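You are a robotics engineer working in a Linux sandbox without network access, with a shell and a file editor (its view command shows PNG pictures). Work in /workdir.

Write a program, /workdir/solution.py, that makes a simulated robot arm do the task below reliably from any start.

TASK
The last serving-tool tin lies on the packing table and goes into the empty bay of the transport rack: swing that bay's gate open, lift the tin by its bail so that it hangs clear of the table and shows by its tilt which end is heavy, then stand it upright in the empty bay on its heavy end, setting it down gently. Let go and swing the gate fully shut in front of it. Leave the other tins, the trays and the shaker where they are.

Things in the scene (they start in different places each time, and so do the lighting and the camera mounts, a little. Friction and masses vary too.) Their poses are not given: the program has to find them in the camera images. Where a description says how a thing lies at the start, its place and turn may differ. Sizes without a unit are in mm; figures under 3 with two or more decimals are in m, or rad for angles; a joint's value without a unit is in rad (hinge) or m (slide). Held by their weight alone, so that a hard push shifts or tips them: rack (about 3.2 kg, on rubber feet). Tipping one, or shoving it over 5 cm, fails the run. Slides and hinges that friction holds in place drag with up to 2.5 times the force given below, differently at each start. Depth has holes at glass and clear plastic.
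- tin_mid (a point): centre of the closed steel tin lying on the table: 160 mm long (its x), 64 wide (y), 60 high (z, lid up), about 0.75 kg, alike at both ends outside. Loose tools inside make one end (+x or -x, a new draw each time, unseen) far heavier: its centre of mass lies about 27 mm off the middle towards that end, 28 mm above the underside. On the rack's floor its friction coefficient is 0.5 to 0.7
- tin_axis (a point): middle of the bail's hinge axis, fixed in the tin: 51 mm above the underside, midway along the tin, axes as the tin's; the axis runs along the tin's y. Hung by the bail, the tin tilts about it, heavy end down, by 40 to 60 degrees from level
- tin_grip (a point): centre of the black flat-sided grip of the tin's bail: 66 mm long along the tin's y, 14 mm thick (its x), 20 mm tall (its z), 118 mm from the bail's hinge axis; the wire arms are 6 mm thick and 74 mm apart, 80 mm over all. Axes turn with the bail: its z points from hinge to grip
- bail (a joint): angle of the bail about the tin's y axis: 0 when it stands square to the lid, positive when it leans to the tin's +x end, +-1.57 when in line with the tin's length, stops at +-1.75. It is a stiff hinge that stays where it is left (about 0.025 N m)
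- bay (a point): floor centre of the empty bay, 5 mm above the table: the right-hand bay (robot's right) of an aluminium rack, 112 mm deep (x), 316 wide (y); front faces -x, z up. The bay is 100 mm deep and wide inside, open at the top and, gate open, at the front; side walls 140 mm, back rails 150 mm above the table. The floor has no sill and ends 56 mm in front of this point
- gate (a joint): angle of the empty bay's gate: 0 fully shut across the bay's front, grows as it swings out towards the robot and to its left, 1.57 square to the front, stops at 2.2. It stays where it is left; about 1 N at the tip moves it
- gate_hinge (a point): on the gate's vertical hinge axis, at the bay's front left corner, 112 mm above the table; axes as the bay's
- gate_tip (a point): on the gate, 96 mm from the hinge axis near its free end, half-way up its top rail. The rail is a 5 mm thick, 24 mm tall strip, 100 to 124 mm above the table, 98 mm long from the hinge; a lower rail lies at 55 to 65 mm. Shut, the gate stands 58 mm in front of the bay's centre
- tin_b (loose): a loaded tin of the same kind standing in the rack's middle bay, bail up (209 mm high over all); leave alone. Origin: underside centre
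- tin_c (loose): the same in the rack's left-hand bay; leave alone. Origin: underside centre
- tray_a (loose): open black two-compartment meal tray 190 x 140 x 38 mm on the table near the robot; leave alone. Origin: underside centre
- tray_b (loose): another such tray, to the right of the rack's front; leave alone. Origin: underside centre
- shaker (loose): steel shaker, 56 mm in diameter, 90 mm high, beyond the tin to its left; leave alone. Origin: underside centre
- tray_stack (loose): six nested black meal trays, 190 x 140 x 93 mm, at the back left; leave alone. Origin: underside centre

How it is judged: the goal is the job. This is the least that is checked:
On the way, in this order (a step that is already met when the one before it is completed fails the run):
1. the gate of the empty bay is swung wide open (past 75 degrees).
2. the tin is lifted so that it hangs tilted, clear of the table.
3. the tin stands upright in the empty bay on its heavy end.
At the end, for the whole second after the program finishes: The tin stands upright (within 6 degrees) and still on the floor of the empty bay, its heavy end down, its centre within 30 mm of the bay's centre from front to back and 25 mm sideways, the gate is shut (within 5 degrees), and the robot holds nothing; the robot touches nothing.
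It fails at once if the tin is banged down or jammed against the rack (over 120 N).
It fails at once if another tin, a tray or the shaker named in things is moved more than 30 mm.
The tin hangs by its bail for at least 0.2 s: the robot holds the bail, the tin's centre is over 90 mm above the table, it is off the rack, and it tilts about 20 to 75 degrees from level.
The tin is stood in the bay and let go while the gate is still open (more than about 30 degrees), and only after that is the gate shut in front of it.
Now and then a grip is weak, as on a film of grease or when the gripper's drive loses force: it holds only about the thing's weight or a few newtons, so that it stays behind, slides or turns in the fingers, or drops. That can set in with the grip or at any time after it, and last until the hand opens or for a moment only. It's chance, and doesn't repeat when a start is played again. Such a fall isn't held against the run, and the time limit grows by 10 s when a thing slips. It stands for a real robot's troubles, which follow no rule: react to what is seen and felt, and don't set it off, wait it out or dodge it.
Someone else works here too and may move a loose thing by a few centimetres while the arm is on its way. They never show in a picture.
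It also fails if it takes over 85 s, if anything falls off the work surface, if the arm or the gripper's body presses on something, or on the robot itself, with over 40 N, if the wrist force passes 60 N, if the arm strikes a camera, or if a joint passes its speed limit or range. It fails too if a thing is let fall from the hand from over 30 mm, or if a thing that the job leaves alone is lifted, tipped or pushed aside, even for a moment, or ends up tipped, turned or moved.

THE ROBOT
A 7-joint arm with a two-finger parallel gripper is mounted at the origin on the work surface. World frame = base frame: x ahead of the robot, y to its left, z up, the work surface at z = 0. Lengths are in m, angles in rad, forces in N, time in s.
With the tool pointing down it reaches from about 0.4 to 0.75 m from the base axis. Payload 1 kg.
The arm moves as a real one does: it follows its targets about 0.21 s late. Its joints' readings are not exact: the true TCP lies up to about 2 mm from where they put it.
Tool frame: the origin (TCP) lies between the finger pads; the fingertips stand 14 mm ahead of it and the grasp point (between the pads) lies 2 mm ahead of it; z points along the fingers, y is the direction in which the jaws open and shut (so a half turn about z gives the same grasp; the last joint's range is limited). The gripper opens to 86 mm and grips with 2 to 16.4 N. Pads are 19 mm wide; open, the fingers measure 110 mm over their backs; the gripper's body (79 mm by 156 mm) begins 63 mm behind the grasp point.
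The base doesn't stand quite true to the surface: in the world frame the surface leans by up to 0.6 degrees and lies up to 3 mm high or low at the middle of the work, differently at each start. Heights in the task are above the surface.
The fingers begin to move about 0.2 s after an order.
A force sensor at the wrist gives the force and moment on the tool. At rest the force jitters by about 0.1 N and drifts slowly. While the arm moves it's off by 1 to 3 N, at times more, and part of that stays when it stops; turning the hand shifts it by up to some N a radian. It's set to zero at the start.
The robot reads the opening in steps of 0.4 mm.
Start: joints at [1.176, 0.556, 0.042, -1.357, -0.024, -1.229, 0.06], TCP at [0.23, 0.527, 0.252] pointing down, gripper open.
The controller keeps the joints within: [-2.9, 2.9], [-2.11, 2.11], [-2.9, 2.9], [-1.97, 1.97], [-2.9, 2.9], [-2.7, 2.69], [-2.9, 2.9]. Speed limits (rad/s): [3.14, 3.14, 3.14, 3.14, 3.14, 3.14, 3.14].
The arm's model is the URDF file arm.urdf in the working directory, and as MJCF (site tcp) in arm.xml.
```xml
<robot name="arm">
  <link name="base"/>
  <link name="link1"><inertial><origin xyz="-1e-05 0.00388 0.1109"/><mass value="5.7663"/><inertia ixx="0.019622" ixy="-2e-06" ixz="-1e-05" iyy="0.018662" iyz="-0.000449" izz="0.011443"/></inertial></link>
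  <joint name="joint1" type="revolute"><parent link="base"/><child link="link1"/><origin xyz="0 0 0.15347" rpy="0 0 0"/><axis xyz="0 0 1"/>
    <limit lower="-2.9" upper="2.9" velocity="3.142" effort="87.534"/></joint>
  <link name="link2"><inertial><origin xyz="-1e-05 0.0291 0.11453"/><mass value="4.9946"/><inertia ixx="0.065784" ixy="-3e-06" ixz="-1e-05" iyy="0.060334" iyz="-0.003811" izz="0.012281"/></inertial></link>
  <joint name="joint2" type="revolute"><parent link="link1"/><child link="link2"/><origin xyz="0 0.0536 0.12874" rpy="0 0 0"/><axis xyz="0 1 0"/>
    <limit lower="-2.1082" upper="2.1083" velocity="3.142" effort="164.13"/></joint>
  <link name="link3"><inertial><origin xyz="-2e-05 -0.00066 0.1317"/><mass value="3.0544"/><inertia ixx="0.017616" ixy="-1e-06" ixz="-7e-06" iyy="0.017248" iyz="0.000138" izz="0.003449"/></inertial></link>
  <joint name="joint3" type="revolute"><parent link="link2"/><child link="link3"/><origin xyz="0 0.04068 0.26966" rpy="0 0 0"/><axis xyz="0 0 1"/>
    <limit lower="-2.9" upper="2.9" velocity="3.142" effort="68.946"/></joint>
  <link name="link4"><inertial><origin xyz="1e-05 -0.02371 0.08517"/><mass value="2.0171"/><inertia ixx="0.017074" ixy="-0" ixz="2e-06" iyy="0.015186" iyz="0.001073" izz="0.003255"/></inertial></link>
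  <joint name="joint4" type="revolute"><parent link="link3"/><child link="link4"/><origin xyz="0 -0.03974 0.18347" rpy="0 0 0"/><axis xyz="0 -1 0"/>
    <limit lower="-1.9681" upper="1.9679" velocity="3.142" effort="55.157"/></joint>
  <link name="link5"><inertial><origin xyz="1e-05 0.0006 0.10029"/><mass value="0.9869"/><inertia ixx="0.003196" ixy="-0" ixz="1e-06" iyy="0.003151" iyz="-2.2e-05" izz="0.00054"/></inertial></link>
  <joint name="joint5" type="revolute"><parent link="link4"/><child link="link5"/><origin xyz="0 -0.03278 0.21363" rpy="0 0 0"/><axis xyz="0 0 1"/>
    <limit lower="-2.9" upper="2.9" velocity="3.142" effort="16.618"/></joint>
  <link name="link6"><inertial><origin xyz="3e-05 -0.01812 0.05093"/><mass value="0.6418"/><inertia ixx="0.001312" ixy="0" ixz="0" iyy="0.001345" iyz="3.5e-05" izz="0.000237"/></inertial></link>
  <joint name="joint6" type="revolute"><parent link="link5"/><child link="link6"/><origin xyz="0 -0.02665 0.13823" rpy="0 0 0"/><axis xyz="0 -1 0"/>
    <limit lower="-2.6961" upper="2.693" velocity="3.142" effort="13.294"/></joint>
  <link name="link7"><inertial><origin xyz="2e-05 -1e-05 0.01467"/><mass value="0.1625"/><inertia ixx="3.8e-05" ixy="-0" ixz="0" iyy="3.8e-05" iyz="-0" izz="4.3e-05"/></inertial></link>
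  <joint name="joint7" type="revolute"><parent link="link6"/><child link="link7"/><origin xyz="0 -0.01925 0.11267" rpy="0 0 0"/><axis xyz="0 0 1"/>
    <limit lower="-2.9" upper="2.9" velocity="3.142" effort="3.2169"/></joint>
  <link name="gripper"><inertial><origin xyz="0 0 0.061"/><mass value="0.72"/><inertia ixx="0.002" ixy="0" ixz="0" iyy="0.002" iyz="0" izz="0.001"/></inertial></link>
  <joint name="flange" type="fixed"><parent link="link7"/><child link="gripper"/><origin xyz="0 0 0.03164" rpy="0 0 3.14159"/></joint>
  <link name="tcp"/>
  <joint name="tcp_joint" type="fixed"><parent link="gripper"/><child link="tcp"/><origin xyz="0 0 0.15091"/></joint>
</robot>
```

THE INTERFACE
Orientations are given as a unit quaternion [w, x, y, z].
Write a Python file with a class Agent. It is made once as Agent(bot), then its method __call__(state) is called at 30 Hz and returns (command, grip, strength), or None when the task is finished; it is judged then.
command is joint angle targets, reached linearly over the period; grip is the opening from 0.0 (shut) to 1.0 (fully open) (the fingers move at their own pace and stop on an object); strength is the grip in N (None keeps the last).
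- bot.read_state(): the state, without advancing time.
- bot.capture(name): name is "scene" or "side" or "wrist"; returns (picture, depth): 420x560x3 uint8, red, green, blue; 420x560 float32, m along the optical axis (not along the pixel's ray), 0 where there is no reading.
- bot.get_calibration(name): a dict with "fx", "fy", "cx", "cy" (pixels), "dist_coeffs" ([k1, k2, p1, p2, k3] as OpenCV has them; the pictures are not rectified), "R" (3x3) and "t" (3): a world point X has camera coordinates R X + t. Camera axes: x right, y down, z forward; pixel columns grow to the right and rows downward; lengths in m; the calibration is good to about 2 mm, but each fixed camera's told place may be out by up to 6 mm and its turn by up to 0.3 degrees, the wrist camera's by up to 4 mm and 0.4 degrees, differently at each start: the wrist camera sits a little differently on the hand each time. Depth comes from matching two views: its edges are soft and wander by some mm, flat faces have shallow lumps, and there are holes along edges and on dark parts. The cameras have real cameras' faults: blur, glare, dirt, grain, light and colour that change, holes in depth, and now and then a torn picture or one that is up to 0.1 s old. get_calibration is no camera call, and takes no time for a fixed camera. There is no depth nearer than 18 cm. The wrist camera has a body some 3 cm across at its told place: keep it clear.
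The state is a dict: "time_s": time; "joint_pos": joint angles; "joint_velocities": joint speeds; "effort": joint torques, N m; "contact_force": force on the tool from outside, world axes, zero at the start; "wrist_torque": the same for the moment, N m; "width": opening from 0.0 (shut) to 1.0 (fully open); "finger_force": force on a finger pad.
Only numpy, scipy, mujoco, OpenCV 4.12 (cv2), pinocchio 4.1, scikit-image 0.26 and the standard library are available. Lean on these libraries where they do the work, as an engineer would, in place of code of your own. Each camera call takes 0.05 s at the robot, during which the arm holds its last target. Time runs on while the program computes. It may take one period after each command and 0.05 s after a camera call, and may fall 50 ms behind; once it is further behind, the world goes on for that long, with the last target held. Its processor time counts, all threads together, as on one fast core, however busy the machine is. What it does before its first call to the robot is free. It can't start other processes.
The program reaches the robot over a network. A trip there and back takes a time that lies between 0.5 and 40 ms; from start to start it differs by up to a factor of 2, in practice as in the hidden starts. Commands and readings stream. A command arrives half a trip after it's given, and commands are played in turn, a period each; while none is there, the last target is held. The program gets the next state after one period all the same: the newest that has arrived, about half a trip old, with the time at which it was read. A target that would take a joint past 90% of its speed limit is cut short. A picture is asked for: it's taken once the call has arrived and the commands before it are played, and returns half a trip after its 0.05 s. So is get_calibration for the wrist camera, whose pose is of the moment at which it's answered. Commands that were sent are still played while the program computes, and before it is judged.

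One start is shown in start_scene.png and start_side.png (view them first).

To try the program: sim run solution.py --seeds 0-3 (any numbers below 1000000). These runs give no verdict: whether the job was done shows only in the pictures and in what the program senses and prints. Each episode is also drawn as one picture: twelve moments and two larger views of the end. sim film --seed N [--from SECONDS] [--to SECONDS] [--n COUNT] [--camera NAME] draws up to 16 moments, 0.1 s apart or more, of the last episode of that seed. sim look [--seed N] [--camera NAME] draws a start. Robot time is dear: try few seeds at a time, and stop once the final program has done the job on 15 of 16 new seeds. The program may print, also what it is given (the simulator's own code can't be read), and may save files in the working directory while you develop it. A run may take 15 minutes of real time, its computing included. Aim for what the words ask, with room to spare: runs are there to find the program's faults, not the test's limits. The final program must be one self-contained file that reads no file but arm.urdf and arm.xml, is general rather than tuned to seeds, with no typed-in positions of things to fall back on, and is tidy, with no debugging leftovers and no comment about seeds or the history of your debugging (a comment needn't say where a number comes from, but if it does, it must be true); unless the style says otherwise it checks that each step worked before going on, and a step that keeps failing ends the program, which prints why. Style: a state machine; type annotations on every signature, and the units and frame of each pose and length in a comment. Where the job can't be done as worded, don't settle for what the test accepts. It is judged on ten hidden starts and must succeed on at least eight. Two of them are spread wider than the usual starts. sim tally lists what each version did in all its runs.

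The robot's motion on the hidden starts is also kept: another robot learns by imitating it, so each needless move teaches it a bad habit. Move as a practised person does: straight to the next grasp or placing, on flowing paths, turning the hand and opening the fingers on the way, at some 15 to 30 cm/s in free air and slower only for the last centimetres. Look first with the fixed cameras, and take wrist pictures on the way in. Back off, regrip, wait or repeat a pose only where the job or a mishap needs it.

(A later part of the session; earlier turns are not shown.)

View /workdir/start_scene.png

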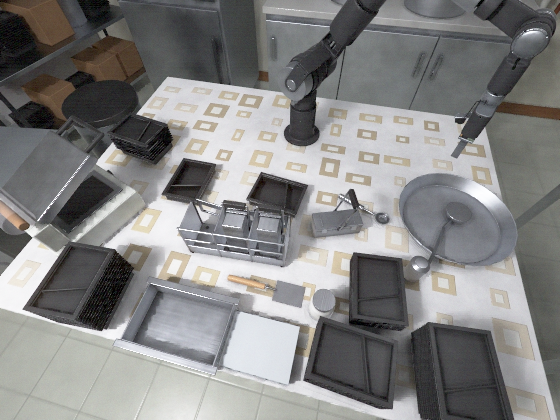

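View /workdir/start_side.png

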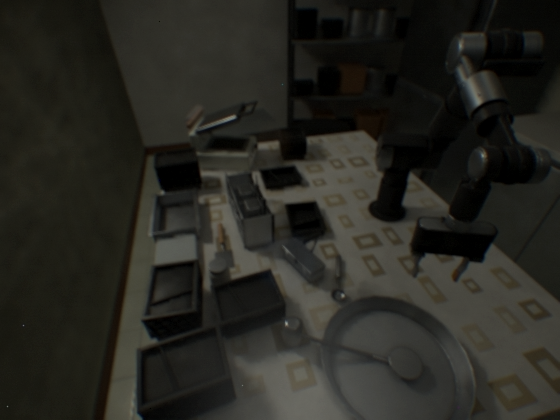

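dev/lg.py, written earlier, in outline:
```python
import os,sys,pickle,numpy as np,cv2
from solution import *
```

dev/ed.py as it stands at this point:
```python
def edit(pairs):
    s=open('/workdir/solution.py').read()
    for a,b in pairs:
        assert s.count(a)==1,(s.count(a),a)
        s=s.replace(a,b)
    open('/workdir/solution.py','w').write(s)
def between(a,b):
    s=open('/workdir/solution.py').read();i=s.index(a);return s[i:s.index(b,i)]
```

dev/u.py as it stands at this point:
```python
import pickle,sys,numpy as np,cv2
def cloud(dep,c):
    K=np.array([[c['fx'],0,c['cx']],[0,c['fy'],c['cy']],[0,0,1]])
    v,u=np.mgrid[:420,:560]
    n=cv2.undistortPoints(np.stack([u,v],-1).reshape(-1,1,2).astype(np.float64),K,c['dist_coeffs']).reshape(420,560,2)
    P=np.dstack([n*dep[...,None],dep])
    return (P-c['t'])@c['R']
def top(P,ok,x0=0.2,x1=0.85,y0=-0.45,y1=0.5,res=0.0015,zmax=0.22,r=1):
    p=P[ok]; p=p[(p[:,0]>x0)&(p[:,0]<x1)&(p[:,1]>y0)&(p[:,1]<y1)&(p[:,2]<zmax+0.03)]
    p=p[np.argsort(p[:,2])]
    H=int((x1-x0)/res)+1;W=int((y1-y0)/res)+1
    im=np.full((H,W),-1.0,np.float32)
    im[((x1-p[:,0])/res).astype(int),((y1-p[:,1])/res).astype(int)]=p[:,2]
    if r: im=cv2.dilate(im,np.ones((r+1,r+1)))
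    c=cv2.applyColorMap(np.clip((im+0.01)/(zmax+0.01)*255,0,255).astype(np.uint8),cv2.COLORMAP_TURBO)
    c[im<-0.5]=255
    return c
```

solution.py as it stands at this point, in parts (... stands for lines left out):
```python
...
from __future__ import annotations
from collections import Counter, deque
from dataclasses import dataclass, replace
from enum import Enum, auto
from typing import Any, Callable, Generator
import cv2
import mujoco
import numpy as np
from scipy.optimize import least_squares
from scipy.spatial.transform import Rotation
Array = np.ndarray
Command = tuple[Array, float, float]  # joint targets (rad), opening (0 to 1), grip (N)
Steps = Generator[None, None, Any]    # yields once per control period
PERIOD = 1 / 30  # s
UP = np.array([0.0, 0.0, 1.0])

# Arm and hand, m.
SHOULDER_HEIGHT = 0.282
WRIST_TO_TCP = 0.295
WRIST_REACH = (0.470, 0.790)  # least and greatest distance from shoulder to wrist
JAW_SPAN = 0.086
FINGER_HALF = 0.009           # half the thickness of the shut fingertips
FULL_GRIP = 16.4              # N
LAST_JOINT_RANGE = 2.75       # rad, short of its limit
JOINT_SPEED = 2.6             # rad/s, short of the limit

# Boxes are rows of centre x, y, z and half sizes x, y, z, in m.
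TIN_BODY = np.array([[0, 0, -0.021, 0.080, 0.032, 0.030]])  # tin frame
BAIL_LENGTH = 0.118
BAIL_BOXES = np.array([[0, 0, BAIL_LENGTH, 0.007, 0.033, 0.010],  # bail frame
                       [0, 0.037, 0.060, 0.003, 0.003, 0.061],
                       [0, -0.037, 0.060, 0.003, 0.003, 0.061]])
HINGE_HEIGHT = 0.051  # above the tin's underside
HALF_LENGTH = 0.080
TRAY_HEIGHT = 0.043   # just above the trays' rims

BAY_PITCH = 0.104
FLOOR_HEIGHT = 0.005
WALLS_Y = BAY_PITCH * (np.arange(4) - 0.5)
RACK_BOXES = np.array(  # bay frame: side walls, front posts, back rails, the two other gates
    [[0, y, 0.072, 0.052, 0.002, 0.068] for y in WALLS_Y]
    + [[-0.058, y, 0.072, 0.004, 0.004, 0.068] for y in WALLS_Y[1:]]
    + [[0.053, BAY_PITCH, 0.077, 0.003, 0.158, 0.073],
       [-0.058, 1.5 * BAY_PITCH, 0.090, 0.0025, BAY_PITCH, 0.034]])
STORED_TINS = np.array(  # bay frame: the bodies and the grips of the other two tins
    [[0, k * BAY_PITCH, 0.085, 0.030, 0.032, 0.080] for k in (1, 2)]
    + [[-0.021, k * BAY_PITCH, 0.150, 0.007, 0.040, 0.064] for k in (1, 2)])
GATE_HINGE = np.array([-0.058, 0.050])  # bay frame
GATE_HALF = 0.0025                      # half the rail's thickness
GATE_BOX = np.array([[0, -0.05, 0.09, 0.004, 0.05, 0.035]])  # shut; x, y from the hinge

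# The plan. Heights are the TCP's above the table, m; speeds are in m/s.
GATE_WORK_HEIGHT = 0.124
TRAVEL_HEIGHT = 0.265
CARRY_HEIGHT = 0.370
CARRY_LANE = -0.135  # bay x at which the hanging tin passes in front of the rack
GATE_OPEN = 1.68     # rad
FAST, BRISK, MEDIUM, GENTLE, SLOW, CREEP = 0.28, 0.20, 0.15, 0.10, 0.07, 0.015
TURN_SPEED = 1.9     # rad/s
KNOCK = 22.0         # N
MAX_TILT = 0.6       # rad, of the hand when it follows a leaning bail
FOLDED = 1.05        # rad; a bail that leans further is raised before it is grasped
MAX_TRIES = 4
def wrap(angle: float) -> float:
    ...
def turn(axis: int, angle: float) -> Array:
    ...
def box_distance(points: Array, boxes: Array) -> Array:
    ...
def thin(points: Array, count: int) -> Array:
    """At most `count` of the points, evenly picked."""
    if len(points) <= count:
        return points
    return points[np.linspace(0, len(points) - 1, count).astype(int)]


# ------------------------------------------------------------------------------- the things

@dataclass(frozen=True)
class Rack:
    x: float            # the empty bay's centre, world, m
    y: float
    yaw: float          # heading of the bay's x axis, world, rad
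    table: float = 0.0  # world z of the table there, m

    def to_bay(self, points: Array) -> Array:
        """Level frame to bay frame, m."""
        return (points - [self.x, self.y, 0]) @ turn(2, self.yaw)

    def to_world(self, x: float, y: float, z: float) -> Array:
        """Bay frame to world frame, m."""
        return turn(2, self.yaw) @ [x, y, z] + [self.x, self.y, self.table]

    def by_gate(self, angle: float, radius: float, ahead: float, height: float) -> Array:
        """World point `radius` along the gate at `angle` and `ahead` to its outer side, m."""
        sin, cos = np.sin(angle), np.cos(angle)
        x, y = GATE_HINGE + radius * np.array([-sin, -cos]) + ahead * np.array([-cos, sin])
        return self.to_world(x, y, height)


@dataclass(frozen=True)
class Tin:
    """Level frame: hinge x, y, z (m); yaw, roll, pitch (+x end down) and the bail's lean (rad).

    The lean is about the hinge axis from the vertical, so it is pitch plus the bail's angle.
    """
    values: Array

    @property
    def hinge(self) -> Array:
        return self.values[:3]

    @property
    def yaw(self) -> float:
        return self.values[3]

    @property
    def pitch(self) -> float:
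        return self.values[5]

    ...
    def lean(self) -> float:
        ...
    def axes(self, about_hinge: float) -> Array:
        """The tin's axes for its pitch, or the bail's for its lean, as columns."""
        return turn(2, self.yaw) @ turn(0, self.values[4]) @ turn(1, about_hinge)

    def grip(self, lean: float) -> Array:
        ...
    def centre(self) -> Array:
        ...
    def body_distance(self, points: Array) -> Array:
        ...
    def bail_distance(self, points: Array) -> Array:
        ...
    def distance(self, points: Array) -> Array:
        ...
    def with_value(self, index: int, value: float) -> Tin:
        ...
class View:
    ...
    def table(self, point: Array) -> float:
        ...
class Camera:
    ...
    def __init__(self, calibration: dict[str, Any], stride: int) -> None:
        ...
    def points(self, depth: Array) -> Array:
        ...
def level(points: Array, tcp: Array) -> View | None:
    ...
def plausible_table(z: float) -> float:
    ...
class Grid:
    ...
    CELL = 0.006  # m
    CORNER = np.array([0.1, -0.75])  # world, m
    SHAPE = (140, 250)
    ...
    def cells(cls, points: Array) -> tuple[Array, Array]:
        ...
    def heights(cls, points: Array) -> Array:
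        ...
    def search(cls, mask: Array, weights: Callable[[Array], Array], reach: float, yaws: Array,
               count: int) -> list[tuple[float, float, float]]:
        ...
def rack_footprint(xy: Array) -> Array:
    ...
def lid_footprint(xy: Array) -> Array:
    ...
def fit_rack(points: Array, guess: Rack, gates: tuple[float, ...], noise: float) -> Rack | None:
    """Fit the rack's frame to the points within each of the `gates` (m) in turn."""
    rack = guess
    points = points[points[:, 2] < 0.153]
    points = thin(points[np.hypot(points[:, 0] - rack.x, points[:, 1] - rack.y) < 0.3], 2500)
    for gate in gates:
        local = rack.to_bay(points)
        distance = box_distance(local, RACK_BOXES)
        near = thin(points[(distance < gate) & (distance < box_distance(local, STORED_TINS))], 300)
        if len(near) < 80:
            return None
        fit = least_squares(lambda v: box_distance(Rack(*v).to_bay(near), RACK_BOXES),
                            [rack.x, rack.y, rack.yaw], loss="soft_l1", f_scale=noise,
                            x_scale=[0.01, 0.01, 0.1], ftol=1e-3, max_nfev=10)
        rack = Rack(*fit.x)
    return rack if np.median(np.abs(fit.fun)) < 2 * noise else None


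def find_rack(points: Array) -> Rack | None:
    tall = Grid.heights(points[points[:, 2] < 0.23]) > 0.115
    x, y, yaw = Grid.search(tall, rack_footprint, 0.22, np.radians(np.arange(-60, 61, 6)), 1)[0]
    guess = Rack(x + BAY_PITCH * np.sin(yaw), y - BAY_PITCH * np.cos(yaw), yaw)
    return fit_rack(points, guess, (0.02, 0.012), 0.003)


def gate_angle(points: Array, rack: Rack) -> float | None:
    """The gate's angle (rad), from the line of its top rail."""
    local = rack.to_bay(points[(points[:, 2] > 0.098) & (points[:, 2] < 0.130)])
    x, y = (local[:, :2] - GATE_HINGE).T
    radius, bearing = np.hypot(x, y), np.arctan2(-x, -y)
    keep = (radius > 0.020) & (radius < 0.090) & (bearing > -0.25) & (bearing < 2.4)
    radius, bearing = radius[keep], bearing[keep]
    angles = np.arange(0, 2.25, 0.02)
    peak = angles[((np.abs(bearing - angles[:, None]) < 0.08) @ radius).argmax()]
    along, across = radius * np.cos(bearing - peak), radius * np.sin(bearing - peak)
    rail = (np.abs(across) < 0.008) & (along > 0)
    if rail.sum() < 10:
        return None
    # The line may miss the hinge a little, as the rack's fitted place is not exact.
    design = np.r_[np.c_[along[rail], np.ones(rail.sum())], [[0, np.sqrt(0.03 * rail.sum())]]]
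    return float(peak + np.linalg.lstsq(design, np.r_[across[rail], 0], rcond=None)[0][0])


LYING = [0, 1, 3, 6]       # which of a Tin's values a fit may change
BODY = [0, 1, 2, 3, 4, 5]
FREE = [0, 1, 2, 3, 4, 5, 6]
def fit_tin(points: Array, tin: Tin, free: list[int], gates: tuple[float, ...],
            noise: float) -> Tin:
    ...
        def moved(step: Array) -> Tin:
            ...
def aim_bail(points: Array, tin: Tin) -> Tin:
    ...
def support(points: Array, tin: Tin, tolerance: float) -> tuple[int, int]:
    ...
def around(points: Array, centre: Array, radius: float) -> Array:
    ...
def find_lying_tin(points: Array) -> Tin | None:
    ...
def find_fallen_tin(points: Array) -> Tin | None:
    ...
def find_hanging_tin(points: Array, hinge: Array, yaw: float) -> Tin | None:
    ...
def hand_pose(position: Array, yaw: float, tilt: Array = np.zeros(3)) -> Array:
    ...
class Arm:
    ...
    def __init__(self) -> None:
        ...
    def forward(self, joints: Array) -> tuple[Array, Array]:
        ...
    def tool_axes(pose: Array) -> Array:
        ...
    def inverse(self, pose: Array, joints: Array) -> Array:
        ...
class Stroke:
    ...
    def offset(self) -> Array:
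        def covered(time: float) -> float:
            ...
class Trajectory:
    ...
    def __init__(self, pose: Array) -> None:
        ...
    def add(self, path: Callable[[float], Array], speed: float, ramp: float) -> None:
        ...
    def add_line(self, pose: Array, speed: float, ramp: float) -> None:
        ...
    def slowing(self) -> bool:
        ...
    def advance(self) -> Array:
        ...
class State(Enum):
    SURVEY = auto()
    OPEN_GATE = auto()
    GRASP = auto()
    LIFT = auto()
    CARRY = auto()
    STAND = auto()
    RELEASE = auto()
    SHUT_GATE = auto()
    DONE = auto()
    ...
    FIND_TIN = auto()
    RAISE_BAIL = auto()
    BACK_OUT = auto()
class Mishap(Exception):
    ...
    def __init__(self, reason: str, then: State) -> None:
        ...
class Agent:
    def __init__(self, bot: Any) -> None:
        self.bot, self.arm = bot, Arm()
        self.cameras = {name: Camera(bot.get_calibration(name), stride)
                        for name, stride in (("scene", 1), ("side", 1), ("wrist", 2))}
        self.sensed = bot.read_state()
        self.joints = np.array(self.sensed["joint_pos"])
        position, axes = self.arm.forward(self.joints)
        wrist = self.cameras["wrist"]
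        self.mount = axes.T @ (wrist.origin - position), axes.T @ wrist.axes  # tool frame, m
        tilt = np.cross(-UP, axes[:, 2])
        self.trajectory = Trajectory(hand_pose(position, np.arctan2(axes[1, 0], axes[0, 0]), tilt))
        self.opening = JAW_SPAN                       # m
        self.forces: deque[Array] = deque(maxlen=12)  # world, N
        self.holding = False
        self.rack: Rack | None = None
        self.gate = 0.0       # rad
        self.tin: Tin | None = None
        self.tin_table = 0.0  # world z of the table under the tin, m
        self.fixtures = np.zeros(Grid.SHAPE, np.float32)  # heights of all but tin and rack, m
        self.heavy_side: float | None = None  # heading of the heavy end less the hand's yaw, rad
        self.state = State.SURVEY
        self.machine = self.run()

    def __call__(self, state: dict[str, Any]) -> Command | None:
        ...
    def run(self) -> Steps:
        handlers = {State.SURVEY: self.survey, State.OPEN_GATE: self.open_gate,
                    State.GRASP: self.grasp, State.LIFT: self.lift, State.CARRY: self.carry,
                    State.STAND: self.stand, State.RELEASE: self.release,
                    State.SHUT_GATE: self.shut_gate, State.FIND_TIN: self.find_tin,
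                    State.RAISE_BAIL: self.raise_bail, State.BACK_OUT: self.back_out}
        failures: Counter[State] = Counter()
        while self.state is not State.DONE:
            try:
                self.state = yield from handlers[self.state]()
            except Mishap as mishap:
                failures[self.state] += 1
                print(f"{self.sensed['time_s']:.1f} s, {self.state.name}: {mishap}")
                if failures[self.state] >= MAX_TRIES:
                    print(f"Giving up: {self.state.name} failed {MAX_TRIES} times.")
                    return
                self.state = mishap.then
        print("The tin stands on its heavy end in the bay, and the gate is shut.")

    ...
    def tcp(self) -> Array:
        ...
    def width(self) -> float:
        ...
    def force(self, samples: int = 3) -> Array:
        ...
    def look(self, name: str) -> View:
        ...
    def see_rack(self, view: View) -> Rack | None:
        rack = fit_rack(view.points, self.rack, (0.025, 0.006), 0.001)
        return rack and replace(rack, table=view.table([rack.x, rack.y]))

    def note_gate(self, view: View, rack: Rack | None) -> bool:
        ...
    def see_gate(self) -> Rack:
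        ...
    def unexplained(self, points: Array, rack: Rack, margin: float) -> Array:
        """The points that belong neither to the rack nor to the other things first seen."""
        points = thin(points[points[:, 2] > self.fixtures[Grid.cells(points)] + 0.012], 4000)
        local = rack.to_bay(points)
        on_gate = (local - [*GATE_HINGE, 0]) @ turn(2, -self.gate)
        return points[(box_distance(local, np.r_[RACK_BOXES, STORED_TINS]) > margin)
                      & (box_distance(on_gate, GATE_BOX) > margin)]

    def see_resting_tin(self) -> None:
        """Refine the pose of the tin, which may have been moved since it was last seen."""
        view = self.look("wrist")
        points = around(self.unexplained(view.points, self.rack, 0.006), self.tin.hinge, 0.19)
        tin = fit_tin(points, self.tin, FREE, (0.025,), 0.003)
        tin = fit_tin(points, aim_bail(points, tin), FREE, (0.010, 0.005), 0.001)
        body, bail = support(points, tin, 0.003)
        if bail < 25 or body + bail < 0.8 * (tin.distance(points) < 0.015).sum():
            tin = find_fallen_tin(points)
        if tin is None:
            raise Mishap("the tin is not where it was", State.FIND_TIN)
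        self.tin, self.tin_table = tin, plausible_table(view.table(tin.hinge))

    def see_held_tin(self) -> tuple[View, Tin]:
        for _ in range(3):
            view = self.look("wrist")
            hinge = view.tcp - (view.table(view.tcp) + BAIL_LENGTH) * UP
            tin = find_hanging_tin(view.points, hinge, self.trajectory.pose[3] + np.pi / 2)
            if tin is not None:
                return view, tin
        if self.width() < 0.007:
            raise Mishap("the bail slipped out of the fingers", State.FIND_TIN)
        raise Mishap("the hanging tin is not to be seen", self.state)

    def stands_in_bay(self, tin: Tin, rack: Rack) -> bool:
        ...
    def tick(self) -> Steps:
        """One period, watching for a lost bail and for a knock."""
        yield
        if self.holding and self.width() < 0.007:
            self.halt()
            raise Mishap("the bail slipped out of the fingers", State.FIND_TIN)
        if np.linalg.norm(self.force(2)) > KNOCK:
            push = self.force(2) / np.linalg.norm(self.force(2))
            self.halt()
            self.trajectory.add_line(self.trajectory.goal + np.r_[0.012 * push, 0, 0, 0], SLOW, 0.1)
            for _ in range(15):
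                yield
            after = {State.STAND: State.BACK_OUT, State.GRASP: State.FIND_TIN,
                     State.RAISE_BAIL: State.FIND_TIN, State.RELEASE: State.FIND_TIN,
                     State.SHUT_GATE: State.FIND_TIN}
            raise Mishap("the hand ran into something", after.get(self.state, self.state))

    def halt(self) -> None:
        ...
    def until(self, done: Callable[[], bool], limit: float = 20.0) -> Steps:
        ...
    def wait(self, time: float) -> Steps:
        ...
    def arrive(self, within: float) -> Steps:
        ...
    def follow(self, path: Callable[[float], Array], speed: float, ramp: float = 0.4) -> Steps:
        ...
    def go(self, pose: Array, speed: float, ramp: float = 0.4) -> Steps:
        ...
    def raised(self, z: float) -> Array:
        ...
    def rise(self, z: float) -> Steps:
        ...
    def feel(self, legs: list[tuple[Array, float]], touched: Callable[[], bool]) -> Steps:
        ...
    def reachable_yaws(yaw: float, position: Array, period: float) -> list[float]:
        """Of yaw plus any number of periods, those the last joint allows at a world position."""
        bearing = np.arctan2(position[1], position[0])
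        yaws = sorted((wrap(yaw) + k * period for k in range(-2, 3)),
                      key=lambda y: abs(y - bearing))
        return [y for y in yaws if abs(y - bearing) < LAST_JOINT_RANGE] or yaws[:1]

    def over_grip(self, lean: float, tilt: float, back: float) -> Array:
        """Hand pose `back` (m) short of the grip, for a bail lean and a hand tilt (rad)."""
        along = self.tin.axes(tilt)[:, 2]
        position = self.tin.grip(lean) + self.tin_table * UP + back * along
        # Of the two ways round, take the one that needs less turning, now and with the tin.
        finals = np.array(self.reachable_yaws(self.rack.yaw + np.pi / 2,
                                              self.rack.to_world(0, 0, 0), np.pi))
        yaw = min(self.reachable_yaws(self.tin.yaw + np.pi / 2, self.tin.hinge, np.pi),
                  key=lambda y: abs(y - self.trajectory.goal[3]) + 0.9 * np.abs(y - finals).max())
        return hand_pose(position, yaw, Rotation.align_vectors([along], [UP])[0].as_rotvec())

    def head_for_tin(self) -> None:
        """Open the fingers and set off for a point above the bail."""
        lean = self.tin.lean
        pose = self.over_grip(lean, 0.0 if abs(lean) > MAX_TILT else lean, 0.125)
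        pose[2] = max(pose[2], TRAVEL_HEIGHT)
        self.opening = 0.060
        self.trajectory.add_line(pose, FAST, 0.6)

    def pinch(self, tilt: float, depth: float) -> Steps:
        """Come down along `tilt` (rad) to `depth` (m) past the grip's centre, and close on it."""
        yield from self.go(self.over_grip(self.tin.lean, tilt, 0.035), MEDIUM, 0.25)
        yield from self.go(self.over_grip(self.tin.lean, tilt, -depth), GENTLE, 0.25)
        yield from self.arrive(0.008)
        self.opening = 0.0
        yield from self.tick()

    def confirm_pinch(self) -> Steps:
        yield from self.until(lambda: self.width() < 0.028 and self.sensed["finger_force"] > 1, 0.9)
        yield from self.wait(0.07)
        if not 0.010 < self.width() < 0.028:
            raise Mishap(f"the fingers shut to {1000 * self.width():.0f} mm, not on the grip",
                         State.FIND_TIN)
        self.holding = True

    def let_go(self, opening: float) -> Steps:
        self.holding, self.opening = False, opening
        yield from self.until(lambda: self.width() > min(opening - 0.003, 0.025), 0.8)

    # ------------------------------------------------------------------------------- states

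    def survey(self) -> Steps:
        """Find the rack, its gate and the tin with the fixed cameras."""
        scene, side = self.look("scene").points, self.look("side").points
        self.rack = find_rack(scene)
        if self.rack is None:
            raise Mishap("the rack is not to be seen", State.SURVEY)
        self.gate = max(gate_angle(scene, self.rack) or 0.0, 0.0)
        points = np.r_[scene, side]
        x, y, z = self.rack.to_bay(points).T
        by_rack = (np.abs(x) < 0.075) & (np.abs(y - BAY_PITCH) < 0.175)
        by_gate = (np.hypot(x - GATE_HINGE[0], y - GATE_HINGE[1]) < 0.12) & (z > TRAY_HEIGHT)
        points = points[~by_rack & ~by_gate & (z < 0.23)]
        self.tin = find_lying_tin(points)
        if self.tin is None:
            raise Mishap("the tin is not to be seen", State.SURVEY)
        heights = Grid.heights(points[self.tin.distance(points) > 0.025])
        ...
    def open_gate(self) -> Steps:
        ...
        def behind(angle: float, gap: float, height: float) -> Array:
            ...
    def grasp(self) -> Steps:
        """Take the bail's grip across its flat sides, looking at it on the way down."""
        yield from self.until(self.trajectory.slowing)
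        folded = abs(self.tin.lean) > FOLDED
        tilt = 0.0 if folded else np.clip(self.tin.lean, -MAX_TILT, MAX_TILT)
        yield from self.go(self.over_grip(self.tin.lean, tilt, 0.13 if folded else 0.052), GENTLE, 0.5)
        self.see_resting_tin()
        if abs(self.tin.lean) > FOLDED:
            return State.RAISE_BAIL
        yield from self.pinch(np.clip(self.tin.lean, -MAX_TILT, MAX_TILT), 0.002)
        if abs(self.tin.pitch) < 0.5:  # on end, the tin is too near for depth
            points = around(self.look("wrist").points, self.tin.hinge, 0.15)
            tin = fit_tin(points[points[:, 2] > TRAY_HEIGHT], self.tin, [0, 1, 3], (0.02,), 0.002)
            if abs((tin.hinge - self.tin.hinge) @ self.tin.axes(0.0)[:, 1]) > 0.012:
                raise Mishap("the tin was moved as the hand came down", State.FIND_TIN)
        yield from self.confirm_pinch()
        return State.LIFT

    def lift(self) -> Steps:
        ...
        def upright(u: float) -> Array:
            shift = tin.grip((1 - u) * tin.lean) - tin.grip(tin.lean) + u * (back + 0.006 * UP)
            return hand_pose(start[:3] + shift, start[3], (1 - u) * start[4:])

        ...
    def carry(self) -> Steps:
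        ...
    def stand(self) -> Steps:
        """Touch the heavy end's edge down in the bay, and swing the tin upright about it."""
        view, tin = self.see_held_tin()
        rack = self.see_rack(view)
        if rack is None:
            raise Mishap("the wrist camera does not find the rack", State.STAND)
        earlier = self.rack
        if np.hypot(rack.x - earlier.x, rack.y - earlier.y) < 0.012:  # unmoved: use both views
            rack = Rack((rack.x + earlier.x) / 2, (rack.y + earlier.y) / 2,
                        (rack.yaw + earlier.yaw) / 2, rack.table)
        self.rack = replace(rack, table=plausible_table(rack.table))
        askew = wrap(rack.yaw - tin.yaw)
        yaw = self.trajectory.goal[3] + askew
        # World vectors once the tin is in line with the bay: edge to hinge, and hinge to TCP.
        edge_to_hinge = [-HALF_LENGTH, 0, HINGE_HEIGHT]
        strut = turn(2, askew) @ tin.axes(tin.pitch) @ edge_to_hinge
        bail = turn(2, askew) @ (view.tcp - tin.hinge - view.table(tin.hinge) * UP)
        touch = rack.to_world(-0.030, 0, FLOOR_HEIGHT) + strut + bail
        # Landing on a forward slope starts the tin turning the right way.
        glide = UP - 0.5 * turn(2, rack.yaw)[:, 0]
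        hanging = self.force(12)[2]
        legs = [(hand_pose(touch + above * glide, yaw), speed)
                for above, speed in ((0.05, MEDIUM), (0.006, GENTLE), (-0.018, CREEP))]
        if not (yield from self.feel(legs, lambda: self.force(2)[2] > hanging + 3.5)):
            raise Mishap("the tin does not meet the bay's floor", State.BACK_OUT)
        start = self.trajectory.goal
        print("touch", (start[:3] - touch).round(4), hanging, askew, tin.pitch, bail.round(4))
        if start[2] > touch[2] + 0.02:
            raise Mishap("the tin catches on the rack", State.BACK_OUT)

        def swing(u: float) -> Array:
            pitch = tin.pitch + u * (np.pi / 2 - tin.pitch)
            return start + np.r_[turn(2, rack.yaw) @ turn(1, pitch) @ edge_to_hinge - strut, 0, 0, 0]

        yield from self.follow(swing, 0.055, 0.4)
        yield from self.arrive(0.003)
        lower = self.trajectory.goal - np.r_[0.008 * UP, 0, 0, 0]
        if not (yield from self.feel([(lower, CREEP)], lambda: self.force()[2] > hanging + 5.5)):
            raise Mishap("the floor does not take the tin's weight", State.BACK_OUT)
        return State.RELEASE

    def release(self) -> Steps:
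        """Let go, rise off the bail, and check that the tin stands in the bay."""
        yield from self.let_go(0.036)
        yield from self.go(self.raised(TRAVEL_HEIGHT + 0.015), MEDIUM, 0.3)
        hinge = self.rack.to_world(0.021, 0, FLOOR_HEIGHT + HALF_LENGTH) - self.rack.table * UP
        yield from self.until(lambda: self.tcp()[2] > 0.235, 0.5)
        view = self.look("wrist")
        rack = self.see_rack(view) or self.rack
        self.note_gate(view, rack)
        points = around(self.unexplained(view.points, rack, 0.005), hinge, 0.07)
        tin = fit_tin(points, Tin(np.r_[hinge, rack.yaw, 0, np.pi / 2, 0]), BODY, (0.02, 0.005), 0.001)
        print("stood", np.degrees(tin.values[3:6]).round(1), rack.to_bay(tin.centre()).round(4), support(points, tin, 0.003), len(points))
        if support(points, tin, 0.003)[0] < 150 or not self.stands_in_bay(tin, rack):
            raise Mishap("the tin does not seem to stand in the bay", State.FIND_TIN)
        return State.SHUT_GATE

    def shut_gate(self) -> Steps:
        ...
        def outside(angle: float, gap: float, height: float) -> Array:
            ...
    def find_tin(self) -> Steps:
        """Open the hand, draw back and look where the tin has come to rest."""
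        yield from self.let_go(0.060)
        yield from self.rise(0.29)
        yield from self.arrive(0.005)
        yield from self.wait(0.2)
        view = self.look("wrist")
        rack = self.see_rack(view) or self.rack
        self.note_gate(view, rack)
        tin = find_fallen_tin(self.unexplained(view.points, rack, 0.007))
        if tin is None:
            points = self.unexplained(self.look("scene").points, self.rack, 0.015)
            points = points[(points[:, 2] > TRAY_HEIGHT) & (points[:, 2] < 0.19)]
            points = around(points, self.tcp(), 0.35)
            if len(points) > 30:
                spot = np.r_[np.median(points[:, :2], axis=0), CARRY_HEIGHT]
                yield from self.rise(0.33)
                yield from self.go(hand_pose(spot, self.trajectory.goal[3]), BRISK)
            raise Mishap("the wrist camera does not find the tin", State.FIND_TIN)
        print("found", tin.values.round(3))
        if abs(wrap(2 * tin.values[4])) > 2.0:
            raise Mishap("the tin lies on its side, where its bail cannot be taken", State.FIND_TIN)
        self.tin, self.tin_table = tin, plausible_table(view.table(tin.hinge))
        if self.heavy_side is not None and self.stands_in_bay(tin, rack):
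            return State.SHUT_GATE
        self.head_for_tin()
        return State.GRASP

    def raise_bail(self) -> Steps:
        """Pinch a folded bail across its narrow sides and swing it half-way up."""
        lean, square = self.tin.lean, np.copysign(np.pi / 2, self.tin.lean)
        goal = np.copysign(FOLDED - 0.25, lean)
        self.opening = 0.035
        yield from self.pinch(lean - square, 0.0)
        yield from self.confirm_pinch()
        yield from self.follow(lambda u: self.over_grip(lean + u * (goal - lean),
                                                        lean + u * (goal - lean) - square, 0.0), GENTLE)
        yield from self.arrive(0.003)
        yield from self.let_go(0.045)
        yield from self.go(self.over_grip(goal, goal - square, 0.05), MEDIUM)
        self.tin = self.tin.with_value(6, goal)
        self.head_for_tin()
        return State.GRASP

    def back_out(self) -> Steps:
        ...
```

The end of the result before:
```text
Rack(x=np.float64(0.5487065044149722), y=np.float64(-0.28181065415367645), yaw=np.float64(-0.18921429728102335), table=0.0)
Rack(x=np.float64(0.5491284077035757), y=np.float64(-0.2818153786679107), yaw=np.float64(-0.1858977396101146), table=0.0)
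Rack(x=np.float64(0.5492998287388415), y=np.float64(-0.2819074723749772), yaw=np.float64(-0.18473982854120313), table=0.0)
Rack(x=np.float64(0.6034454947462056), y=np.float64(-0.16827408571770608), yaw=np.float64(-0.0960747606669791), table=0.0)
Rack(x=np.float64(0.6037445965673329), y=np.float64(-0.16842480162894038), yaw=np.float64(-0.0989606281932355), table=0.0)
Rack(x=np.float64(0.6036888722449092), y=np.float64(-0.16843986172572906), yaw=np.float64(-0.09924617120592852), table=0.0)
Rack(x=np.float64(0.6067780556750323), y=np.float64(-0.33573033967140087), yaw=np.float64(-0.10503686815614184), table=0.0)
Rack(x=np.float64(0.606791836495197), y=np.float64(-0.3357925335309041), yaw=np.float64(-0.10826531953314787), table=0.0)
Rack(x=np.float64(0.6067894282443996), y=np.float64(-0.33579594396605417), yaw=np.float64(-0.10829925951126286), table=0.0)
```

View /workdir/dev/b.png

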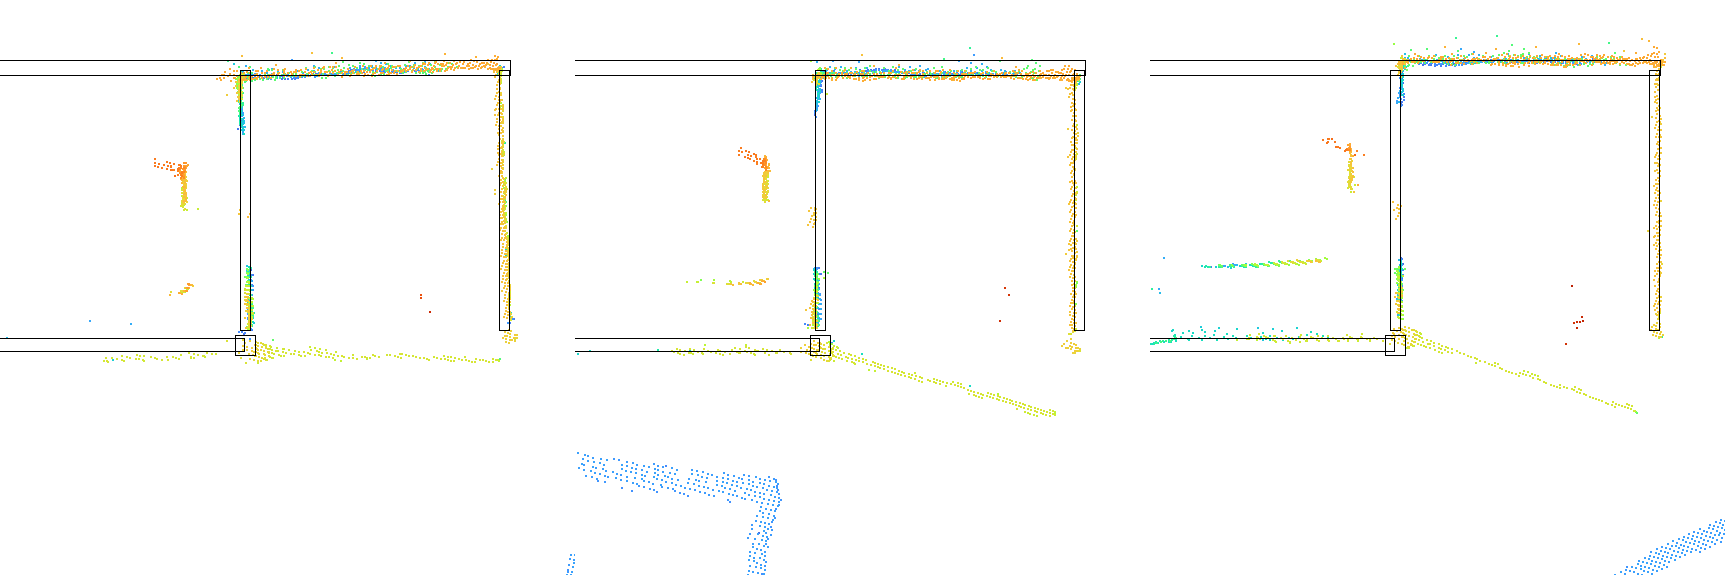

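```bash
cd /workdir; cat > dev/t8.py <<'E'
from lg import *
import solution as S
B0=S.RACK_BOXES.copy()
D=[load(i)[2] for i in range(8,21)]
def variant(w,b,g,bx=.053,wy=0):
    B=B0.copy();B[:4,4]=w;B[7,3]=b;B[8,3]=g;B[4:7,3:5]=.003;B[7,0]=bx;B[4:7,1]-=.002;B[0,1]+=wy;B[1,1]-=wy;return B
for name,B,nz in[('orig',B0,.001),('1,1,1',variant(.001,.001,.001),.001),('0',variant(0,0,0),.0015),('1,0,0',variant(.001,0,0),.0015),('2,1,1',variant(.002,.001,.001),.001),('1,0,0 54',variant(.001,0,0,.054),.0015),('1,0,0 52',variant(.001,0,0,.052),.0015),('1,0,0 wy',variant(.001,0,0,.053,.0007),.0015)]:
    S.RACK_BOXES=B;E=[];res=[]
    for pics in D:
        W=[p for p in pics if p['name']=='wrist' and p['state'] in('OPEN_GATE','STAND','RELEASE')][:4]
        W=[W[0],W[2],W[3],W[1],pics[-1]]
        f=[fit_rack(p['pts'],Rack(*p['rack']),(.025,.006),nz) for p in W]
        if None in f: print('none',[x is None for x in f]);continue
        v=np.array([[r.x*1e3,r.y*1e3,r.yaw*1e3] for r in f]);E.append(v-np.median(v,0))
    E=np.array(E);print(name,'rms',np.sqrt((E**2).mean(0)).round(1).tolist(),'max',abs(E).max((0,1)).round(1))
E
python dev/t8.py
```

```text
orig rms [[0.9, 1.8, 10.9], [1.0, 2.3, 4.3], [1.6, 1.2, 8.6], [1.1, 2.5, 5.9], [2.5, 2.1, 7.3]] max [ 5.4  6.  36.7]
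1,1,1 rms [[0.8, 1.2, 2.3], [1.4, 1.1, 5.0], [1.1, 1.3, 5.0], [2.4, 1.8, 2.6], [2.5, 1.0, 4.1]] max [ 4.2  4.3 10.6]
0 rms [[0.7, 1.4, 2.5], [1.4, 0.9, 3.9], [1.3, 1.3, 4.2], [1.7, 2.3, 3.9], [2.5, 1.2, 3.9]] max [4.  4.6 9.2]
1,0,0 rms [[0.7, 1.6, 3.4], [1.5, 1.1, 4.8], [1.5, 1.3, 6.0], [1.7, 1.9, 5.1], [2.6, 1.0, 6.9]] max [ 4.   4.  16.4]
2,1,1 rms [[0.8, 1.4, 9.7], [1.5, 1.9, 3.6], [1.2, 1.6, 3.9], [2.3, 2.6, 2.1], [2.5, 2.0, 5.1]] max [ 4.5  6.  34.5]
1,0,0 54 rms [[0.8, 1.5, 4.3], [1.5, 1.0, 5.7], [1.4, 1.3, 3.8], [1.6, 1.9, 4.1], [2.6, 1.0, 9.4]] max [ 4.   4.  17.5]
1,0,0 52 rms [[0.7, 1.5, 4.4], [1.4, 1.1, 3.5], [1.3, 1.3, 8.5], [1.6, 1.9, 6.9], [2.8, 1.0, 5.8]] max [ 4.5  3.9 21. ]
1,0,0 wy rms [[0.8, 1.1, 3.1], [1.5, 1.2, 3.7], [1.5, 1.4, 5.6], [1.7, 1.7, 4.8], [2.6, 1.1, 8.6]] max [ 3.9  3.9 16. ]
```

```bash
cd /workdir/dev; python - <<'E'
from ed import *
edit([
(between("RACK_BOXES = ","STORED_TINS ="),'''# Bay frame: side walls, hinge posts, back rails and the two other gates. Thin parts are their
# mid-planes, so that a fit cannot settle on the wrong face.
RACK_BOXES = np.array(
    [[0, y, 0.072, 0.052, 0, 0.068] for y in WALLS_Y]
    + [[-0.058, y - 0.002, 0.072, 0.003, 0.003, 0.068] for y in WALLS_Y[1:]]
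    + [[0.053, BAY_PITCH, 0.077, 0, 0.158, 0.073],
       [-0.058, 1.5 * BAY_PITCH, 0.090, 0, BAY_PITCH, 0.034]])
'''),
("(0.025, 0.006), 0.001)","(0.025, 0.007), 0.0015)"),
("[[0, -0.05, 0.09, 0.004, 0.05, 0.035]]","[[0, -0.049, 0.09, 0, 0.049, 0.034]]"),
(between("def find_rack","def gate_angle"),'''def find_rack(points: Array) -> Rack | None:
    """Search the whole table for the rack with its two stored tins."""
    tall = Grid.heights(points[points[:, 2] < 0.23]) > 0.115
    for x, y, yaw in Grid.search(tall, rack_footprint, 0.22, np.radians(np.arange(-60, 61, 6)), 3):
        guess = Rack(x + BAY_PITCH * np.sin(yaw), y - BAY_PITCH * np.cos(yaw), yaw)
        rack = fit_rack(points, guess, (0.02, 0.012), 0.003)
        if rack is not None:
            tops = rack.to_bay(points[np.abs(points[:, 2] - 0.165) < 0.008])
            if min((box_distance(tops, box[None]) < 0.008).sum() for box in STORED_TINS[:2]) > 40:
                return rack
    return None


'''),
('''    def by_gate(self''','''    def distance(self, points: Array, gate: float) -> Array:
        """From level-frame points to the rack, its stored tins and the gate at this angle, m."""
        local = self.to_bay(points)
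        on_gate = (local - [*GATE_HINGE, 0]) @ turn(2, -gate)
        return np.minimum(box_distance(local, np.r_[RACK_BOXES, STORED_TINS]),
                          box_distance(on_gate, GATE_BOX))

    def by_gate(self'''),
(between("        local = rack.to_bay(points)\n        on_gate = (local - [*GATE_HINGE, 0]) @ turn(2, -self.gate)","    def see_resting_tin"),'''        return points[rack.distance(points, self.gate) > margin]

'''),
("self.rack, 0.006), self.tin","self.rack, 0.009), self.tin"),
("rack, 0.005), hinge","rack, 0.007), hinge"),("view.points, rack, 0.007))","view.points, rack, 0.009))"),
('''        if self.width() < 0.007:
            raise Mishap("the bail slipped out of the fingers", State.FIND_TIN)
        raise''','''        if self.width() < EMPTY or self.force(8)[2] > -3:
            raise Mishap("the hand has lost the tin", State.FIND_TIN)
        raise'''),
("self.holding and self.width() < 0.007","self.holding and self.width() < EMPTY"),
("FULL_GRIP = 16.4 ","EMPTY = 0.004                 # an opening with nothing between the fingers\nFULL_GRIP = 16.4 "),
('''# Boxes are rows''','''HAND_POINTS = np.array(       # tool frame: the gripper's body, the wrist camera, the fingers
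    [[x, y, z] for x in (-0.04, 0.04) for y in np.linspace(-0.078, 0.078, 7) for z in (-0.061, -0.11)]
    + [[x, y, -0.115] for x in (0.056, 0.087) for y in (-0.001, 0.029)]
    + [[0, y, z] for y in (-0.03, 0.03) for z in (0.014, -0.03)])

# Boxes are rows'''),
(between("        askew = wrap(rack.yaw - tin.yaw)","        touch = rack"),'''        # Turn and tilt the hand so that the hinge axis lies level and square across the bay.
        forward = turn(2, rack.yaw)[:, 0]
        yaw, tilt = self.trajectory.goal[3] + wrap(rack.yaw - tin.yaw), -tin.roll * forward

        def strut(pitch: float) -> Array:
            """From the tin's lowest edge to its hinge, world, m."""
            return turn(2, rack.yaw) @ turn(1, pitch) @ [-HALF_LENGTH, 0, HINGE_HEIGHT]

        hinge_to_tcp = (turn(2, rack.yaw) @ tin.axes(0.0).T
                        @ (view.tcp - tin.hinge - view.table(tin.hinge) * UP))
'''),
("+ strut + bail","+ strut(tin.pitch) + hinge_to_tcp"),
("glide = UP - 0.5 * turn(2, rack.yaw)[:, 0]","glide = UP - 0.5 * forward"),
("above * glide, yaw), speed)","above * glide, yaw, tilt), speed)"),
("hanging, askew, tin.pitch, bail.round(4))","round(hanging,2), tin.values[3:6].round(3), hinge_to_tcp.round(4))"),
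("start + np.r_[turn(2, rack.yaw) @ turn(1, pitch) @ edge_to_hinge - strut, 0, 0, 0]","start + np.r_[strut(pitch) - strut(tin.pitch), 0, 0, 0]"),
('''    @property
    def pitch(''','''    @property
    def roll(self) -> float:
        return self.values[4]

    @property
    def pitch('''),
("turn(0, self.values[4])","turn(0, self.roll)"),("wrap(2 * tin.values[4])","wrap(2 * tin.roll)"),
(between("    def over_grip(","    def confirm_pinch"),'''    def over_grip(self, lean: float, tilt: float, back: float) -> Array:
        """Hand pose `back` (m) short of the grip, for a bail lean and a hand tilt (rad)."""
        along = self.tin.axes(tilt)[:, 2]
        position = self.tin.grip(lean) + self.tin_table * UP + back * along
        yaw = self.grasp_yaw + wrap(2 * (self.tin.yaw + np.pi / 2 - self.grasp_yaw)) / 2
        return hand_pose(position, yaw, Rotation.align_vectors([along], [UP])[0].as_rotvec())

    def clearance(self, pose: Array) -> float:
        """Room (m) between the hand at this pose and the rack or the other things."""
        points = pose[:3] - self.tin_table * UP + HAND_POINTS @ self.arm.tool_axes(pose).T
        return min(self.rack.distance(points, self.gate).min(),
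                   (points[:, 2] - self.fixtures[Grid.cells(points)]).min())

    def best_tilt(self) -> float:
        """The hand's tilt (rad) for the bail: as near square to the grip as there is room for."""
        lean = self.tin.lean
        if abs(lean) > FOLDED:
            square, leeway = lean - np.copysign(np.pi / 2, lean), 0.3
        else:
            square, leeway = lean, 0.6
        tilts = sorted(np.clip(square + leeway * np.linspace(-1, 1, 7), -MAX_TILT, MAX_TILT),
                       key=lambda tilt: abs(tilt - square))
        return max(tilts, key=lambda t: min(self.clearance(self.over_grip(lean, t, 0.0)), 0.010))

    def head_for_tin(self) -> None:
        """Choose which way round to take the bail, and set off for a point above it."""
        finals = np.array(self.reachable_yaws(self.rack.yaw + np.pi / 2,
                                              self.rack.to_world(0, 0, 0), np.pi))
        lean, costs = self.tin.lean, {}
        for yaw in self.reachable_yaws(self.tin.yaw + np.pi / 2, self.tin.hinge, np.pi):
            self.grasp_yaw = yaw
            room = self.clearance(self.over_grip(lean, np.clip(lean, -0.3, 0.3), 0.0))
            # Room comes first; then least turning, now and with the tin in the hand.
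            costs[yaw] = (-300 * min(room, 0.015) + abs(yaw - self.trajectory.goal[3])
                          + 0.9 * np.abs(yaw - finals).max())
        self.grasp_yaw = min(costs, key=costs.get)
        pose = self.over_grip(lean, 0.0 if abs(lean) > MAX_TILT else lean, 0.125)
        pose[2] = max(pose[2], TRAVEL_HEIGHT)
        self.opening = 0.060
        self.trajectory.add_line(pose, FAST, 0.6)

    def pinch(self, tilt: float, depth: float) -> Steps:
        """Come down along `tilt` (rad) to `depth` (m) past the grip's centre, and close on it."""
        if self.clearance(self.over_grip(self.tin.lean, tilt, -depth)) < 0.002:
            raise Mishap("there is no room for the hand at the bail", State.FIND_TIN)
        yield from self.go(self.over_grip(self.tin.lean, tilt, 0.035), MEDIUM, 0.25)
        yield from self.go(self.over_grip(self.tin.lean, tilt, -depth), GENTLE, 0.25)
        yield from self.arrive(0.008)
        self.opening = 0.0
        yield from self.tick()

'''),
('''        self.fixtures = np.zeros''','''        self.grasp_yaw = 0.0  # the hand's yaw for taking the bail, world, rad
        self.fixtures = np.zeros'''),
(between("        folded = abs(self.tin.lean) > FOLDED","        self.see_resting_tin()"),'''        lean = self.tin.lean
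        # Stop short of where the grip, or the tin beside a folded one, is too near for depth.
        yield from self.go(self.over_grip(lean, self.best_tilt(), 0.052 if abs(lean) < MAX_TILT
                                          else 0.090), GENTLE, 0.5)
'''),
("self.pinch(np.clip(self.tin.lean, -MAX_TILT, MAX_TILT), 0.002)","self.pinch(self.best_tilt(), 0.002)"),
(between("        lean, square = self.tin.lean, np.copysign","        self.tin = self.tin.with_value(6, goal)"),'''        lean, tilt = self.tin.lean, self.best_tilt()
        goal = np.copysign(FOLDED - 0.3, lean)
        self.opening = 0.035
        yield from self.pinch(tilt, 0.0)
        yield from self.confirm_pinch()

        def swing(u: float, back: float = 0.0) -> Array:
            return self.over_grip(lean + u * (goal - lean), tilt + u * (goal - lean), back)

        yield from self.follow(swing, GENTLE)
        yield from self.arrive(0.003)
        yield from self.let_go(0.045)
        yield from self.go(swing(1.0, 0.05), MEDIUM)
'''),
("u * (back + 0.006 * UP)","u * (back + 0.012 * UP)"),
('''            try:
                self.state = yield from handlers[self.state]()
''','''            try:
                if repeat:
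                    yield from self.wait(0.3)  # a fresh, steadier picture may settle it
                self.state, repeat = (yield from handlers[self.state]()), False
'''),
("                self.state = mishap.then\n","                self.state, repeat = mishap.then, mishap.then is self.state\n"),
("Counter()\n","Counter()\n        repeat = False\n"),
])
E
cd ..; cat > dev/t9.py <<'E'
from lg import *
import time
sys.path.insert(0,'dev');from u import top
rng=np.random.default_rng(0)
for i in range(8,21):
    cal,log,pics=load(i)
    a=Agent.__new__(Agent);a.arm=Arm();a.fixtures=np.zeros(Grid.SHAPE,np.float32)
    it=iter(pics);a.look=lambda n:(lambda p:View(p['pts'],p['plane'],p['tcp']))(next(it))
    next(a.survey())
    tops=a.rack.to_bay(pics[0]['pts'][abs(pics[0]['pts'][:,2]-.165)<.008])
    p=[p for p in pics if p['state']=='GRASP'][0];a.rack=Rack(*p['rack']);a.gate=p['gate'];a.look=lambda n:View(p['pts'],p['plane'],p['tcp'])
    t0=a.tin;t=time.process_time();a.see_resting_tin();t=time.process_time()-t;ref=a.tin;E=[];T=[]
    for k in range(12):
        ang=rng.uniform(0,6.3);d=rng.uniform(.02,.06);a.tin=Tin(t0.values+[d*np.cos(ang),d*np.sin(ang),0,rng.uniform(-.4,.4),0,0,0])
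        try: t1=time.process_time();a.see_resting_tin();T.append(time.process_time()-t1);E.append(max(np.linalg.norm(a.tin.grip(a.tin.lean)-ref.grip(ref.lean)),np.linalg.norm(a.tin.hinge-ref.hinge)))
        except Mishap: E.append(np.nan)
    print(i,[int((box_distance(tops,b[None])<.008).sum()) for b in STORED_TINS[:2]],round(t,3),(np.array(E)*1e3).round(0),round(max(T),2))
P=np.r_[pics[0]['pts'],pics[1]['pts']];I=top(P,np.ones(len(P),bool),.1,.95,-.85,.7,.0015,zmax=.45,r=2)
for y in np.arange(-.8,.7,.1): cv2.putText(I,f'{y:.1f}',(int((.7-y)/.0015),560),0,.4,(0,0,0));cv2.line(I,(int((.7-y)/.0015),0),(int((.7-y)/.0015),570),(0,0,0))
cv2.imwrite('dev/b.png',I)
for y in np.arange(-.6,-.42,.02): m=P[(abs(P[:,1]-y)<.01)&(P[:,0]>.35)&(P[:,0]<.8)];print(round(y,2),m[:,2].max() if len(m) else 0)
E
OMP_NUM_THREADS=1 python dev/t9.py
```

View /workdir/dev/b.png

```text
8 [405, 402] 0.104 [0. 3. 3. 0. 0. 3. 0. 0. 0. 3. 0. 0.] 0.16
9 [381, 395] 0.043 [ 1.  0.  1.  0.  1.  3.  1.  1.  1.  0. 11.  0.] 0.05
10 [355, 370] 0.026 [ 1.  4.  4.  4.  4.  4.  4.  6. 14.  0. 13.  4.] 0.05
11 [369, 402] 0.026 [4. 4. 0. 1. 0. 0. 0. 4. 0. 3. 0. 4.] 0.06
12 [383, 420] 0.037 [4. 0. 0. 0. 0. 0. 0. 0. 4. 0. 4. 4.] 0.05
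13 [413, 433] 0.031 [0. 0. 0. 0. 0. 0. 0. 8. 0. 0. 3. 0.] 0.05
14 [408, 451] 0.025 [1. 3. 0. 3. 3. 3. 4. 0. 3. 1. 0. 0.] 0.06
15 [390, 383] 0.044 [4. 4. 0. 0. 0. 0. 4. 4. 0. 4. 4. 4.] 0.09
16 [346, 389] 0.056 [0. 0. 0. 0. 0. 0. 0. 0. 0. 0. 1. 0.] 0.05
17 [363, 317] 0.034 [4. 3. 3. 3. 3. 4. 4. 3. 1. 4. 3. 3.] 0.05
18 [369, 383] 0.033 [ 4.  0.  0.  0.  4.  0.  4.  2.  4. 20.  4.  0.] 0.07
19 [317, 365] 0.039 [0. 0. 0. 0. 1. 0. 1. 3. 0. 0. 0. 0.] 0.05
20 [379, 407] 0.031 [0. 0. 3. 3. 0. 4. 3. 3. 0. 3. 3. 0.] 0.06
-0.6 0.3081882856087999
-0.58 0.3048047505729913
-0.56 0.30714286352163755
-0.54 0.3057008027269611
-0.52 0.3061937304813202
-0.5 0.3043199315539997
-0.48 0.16410221194482696
-0.46 0.16436903644036008
-0.44 0.15785150646535212
```

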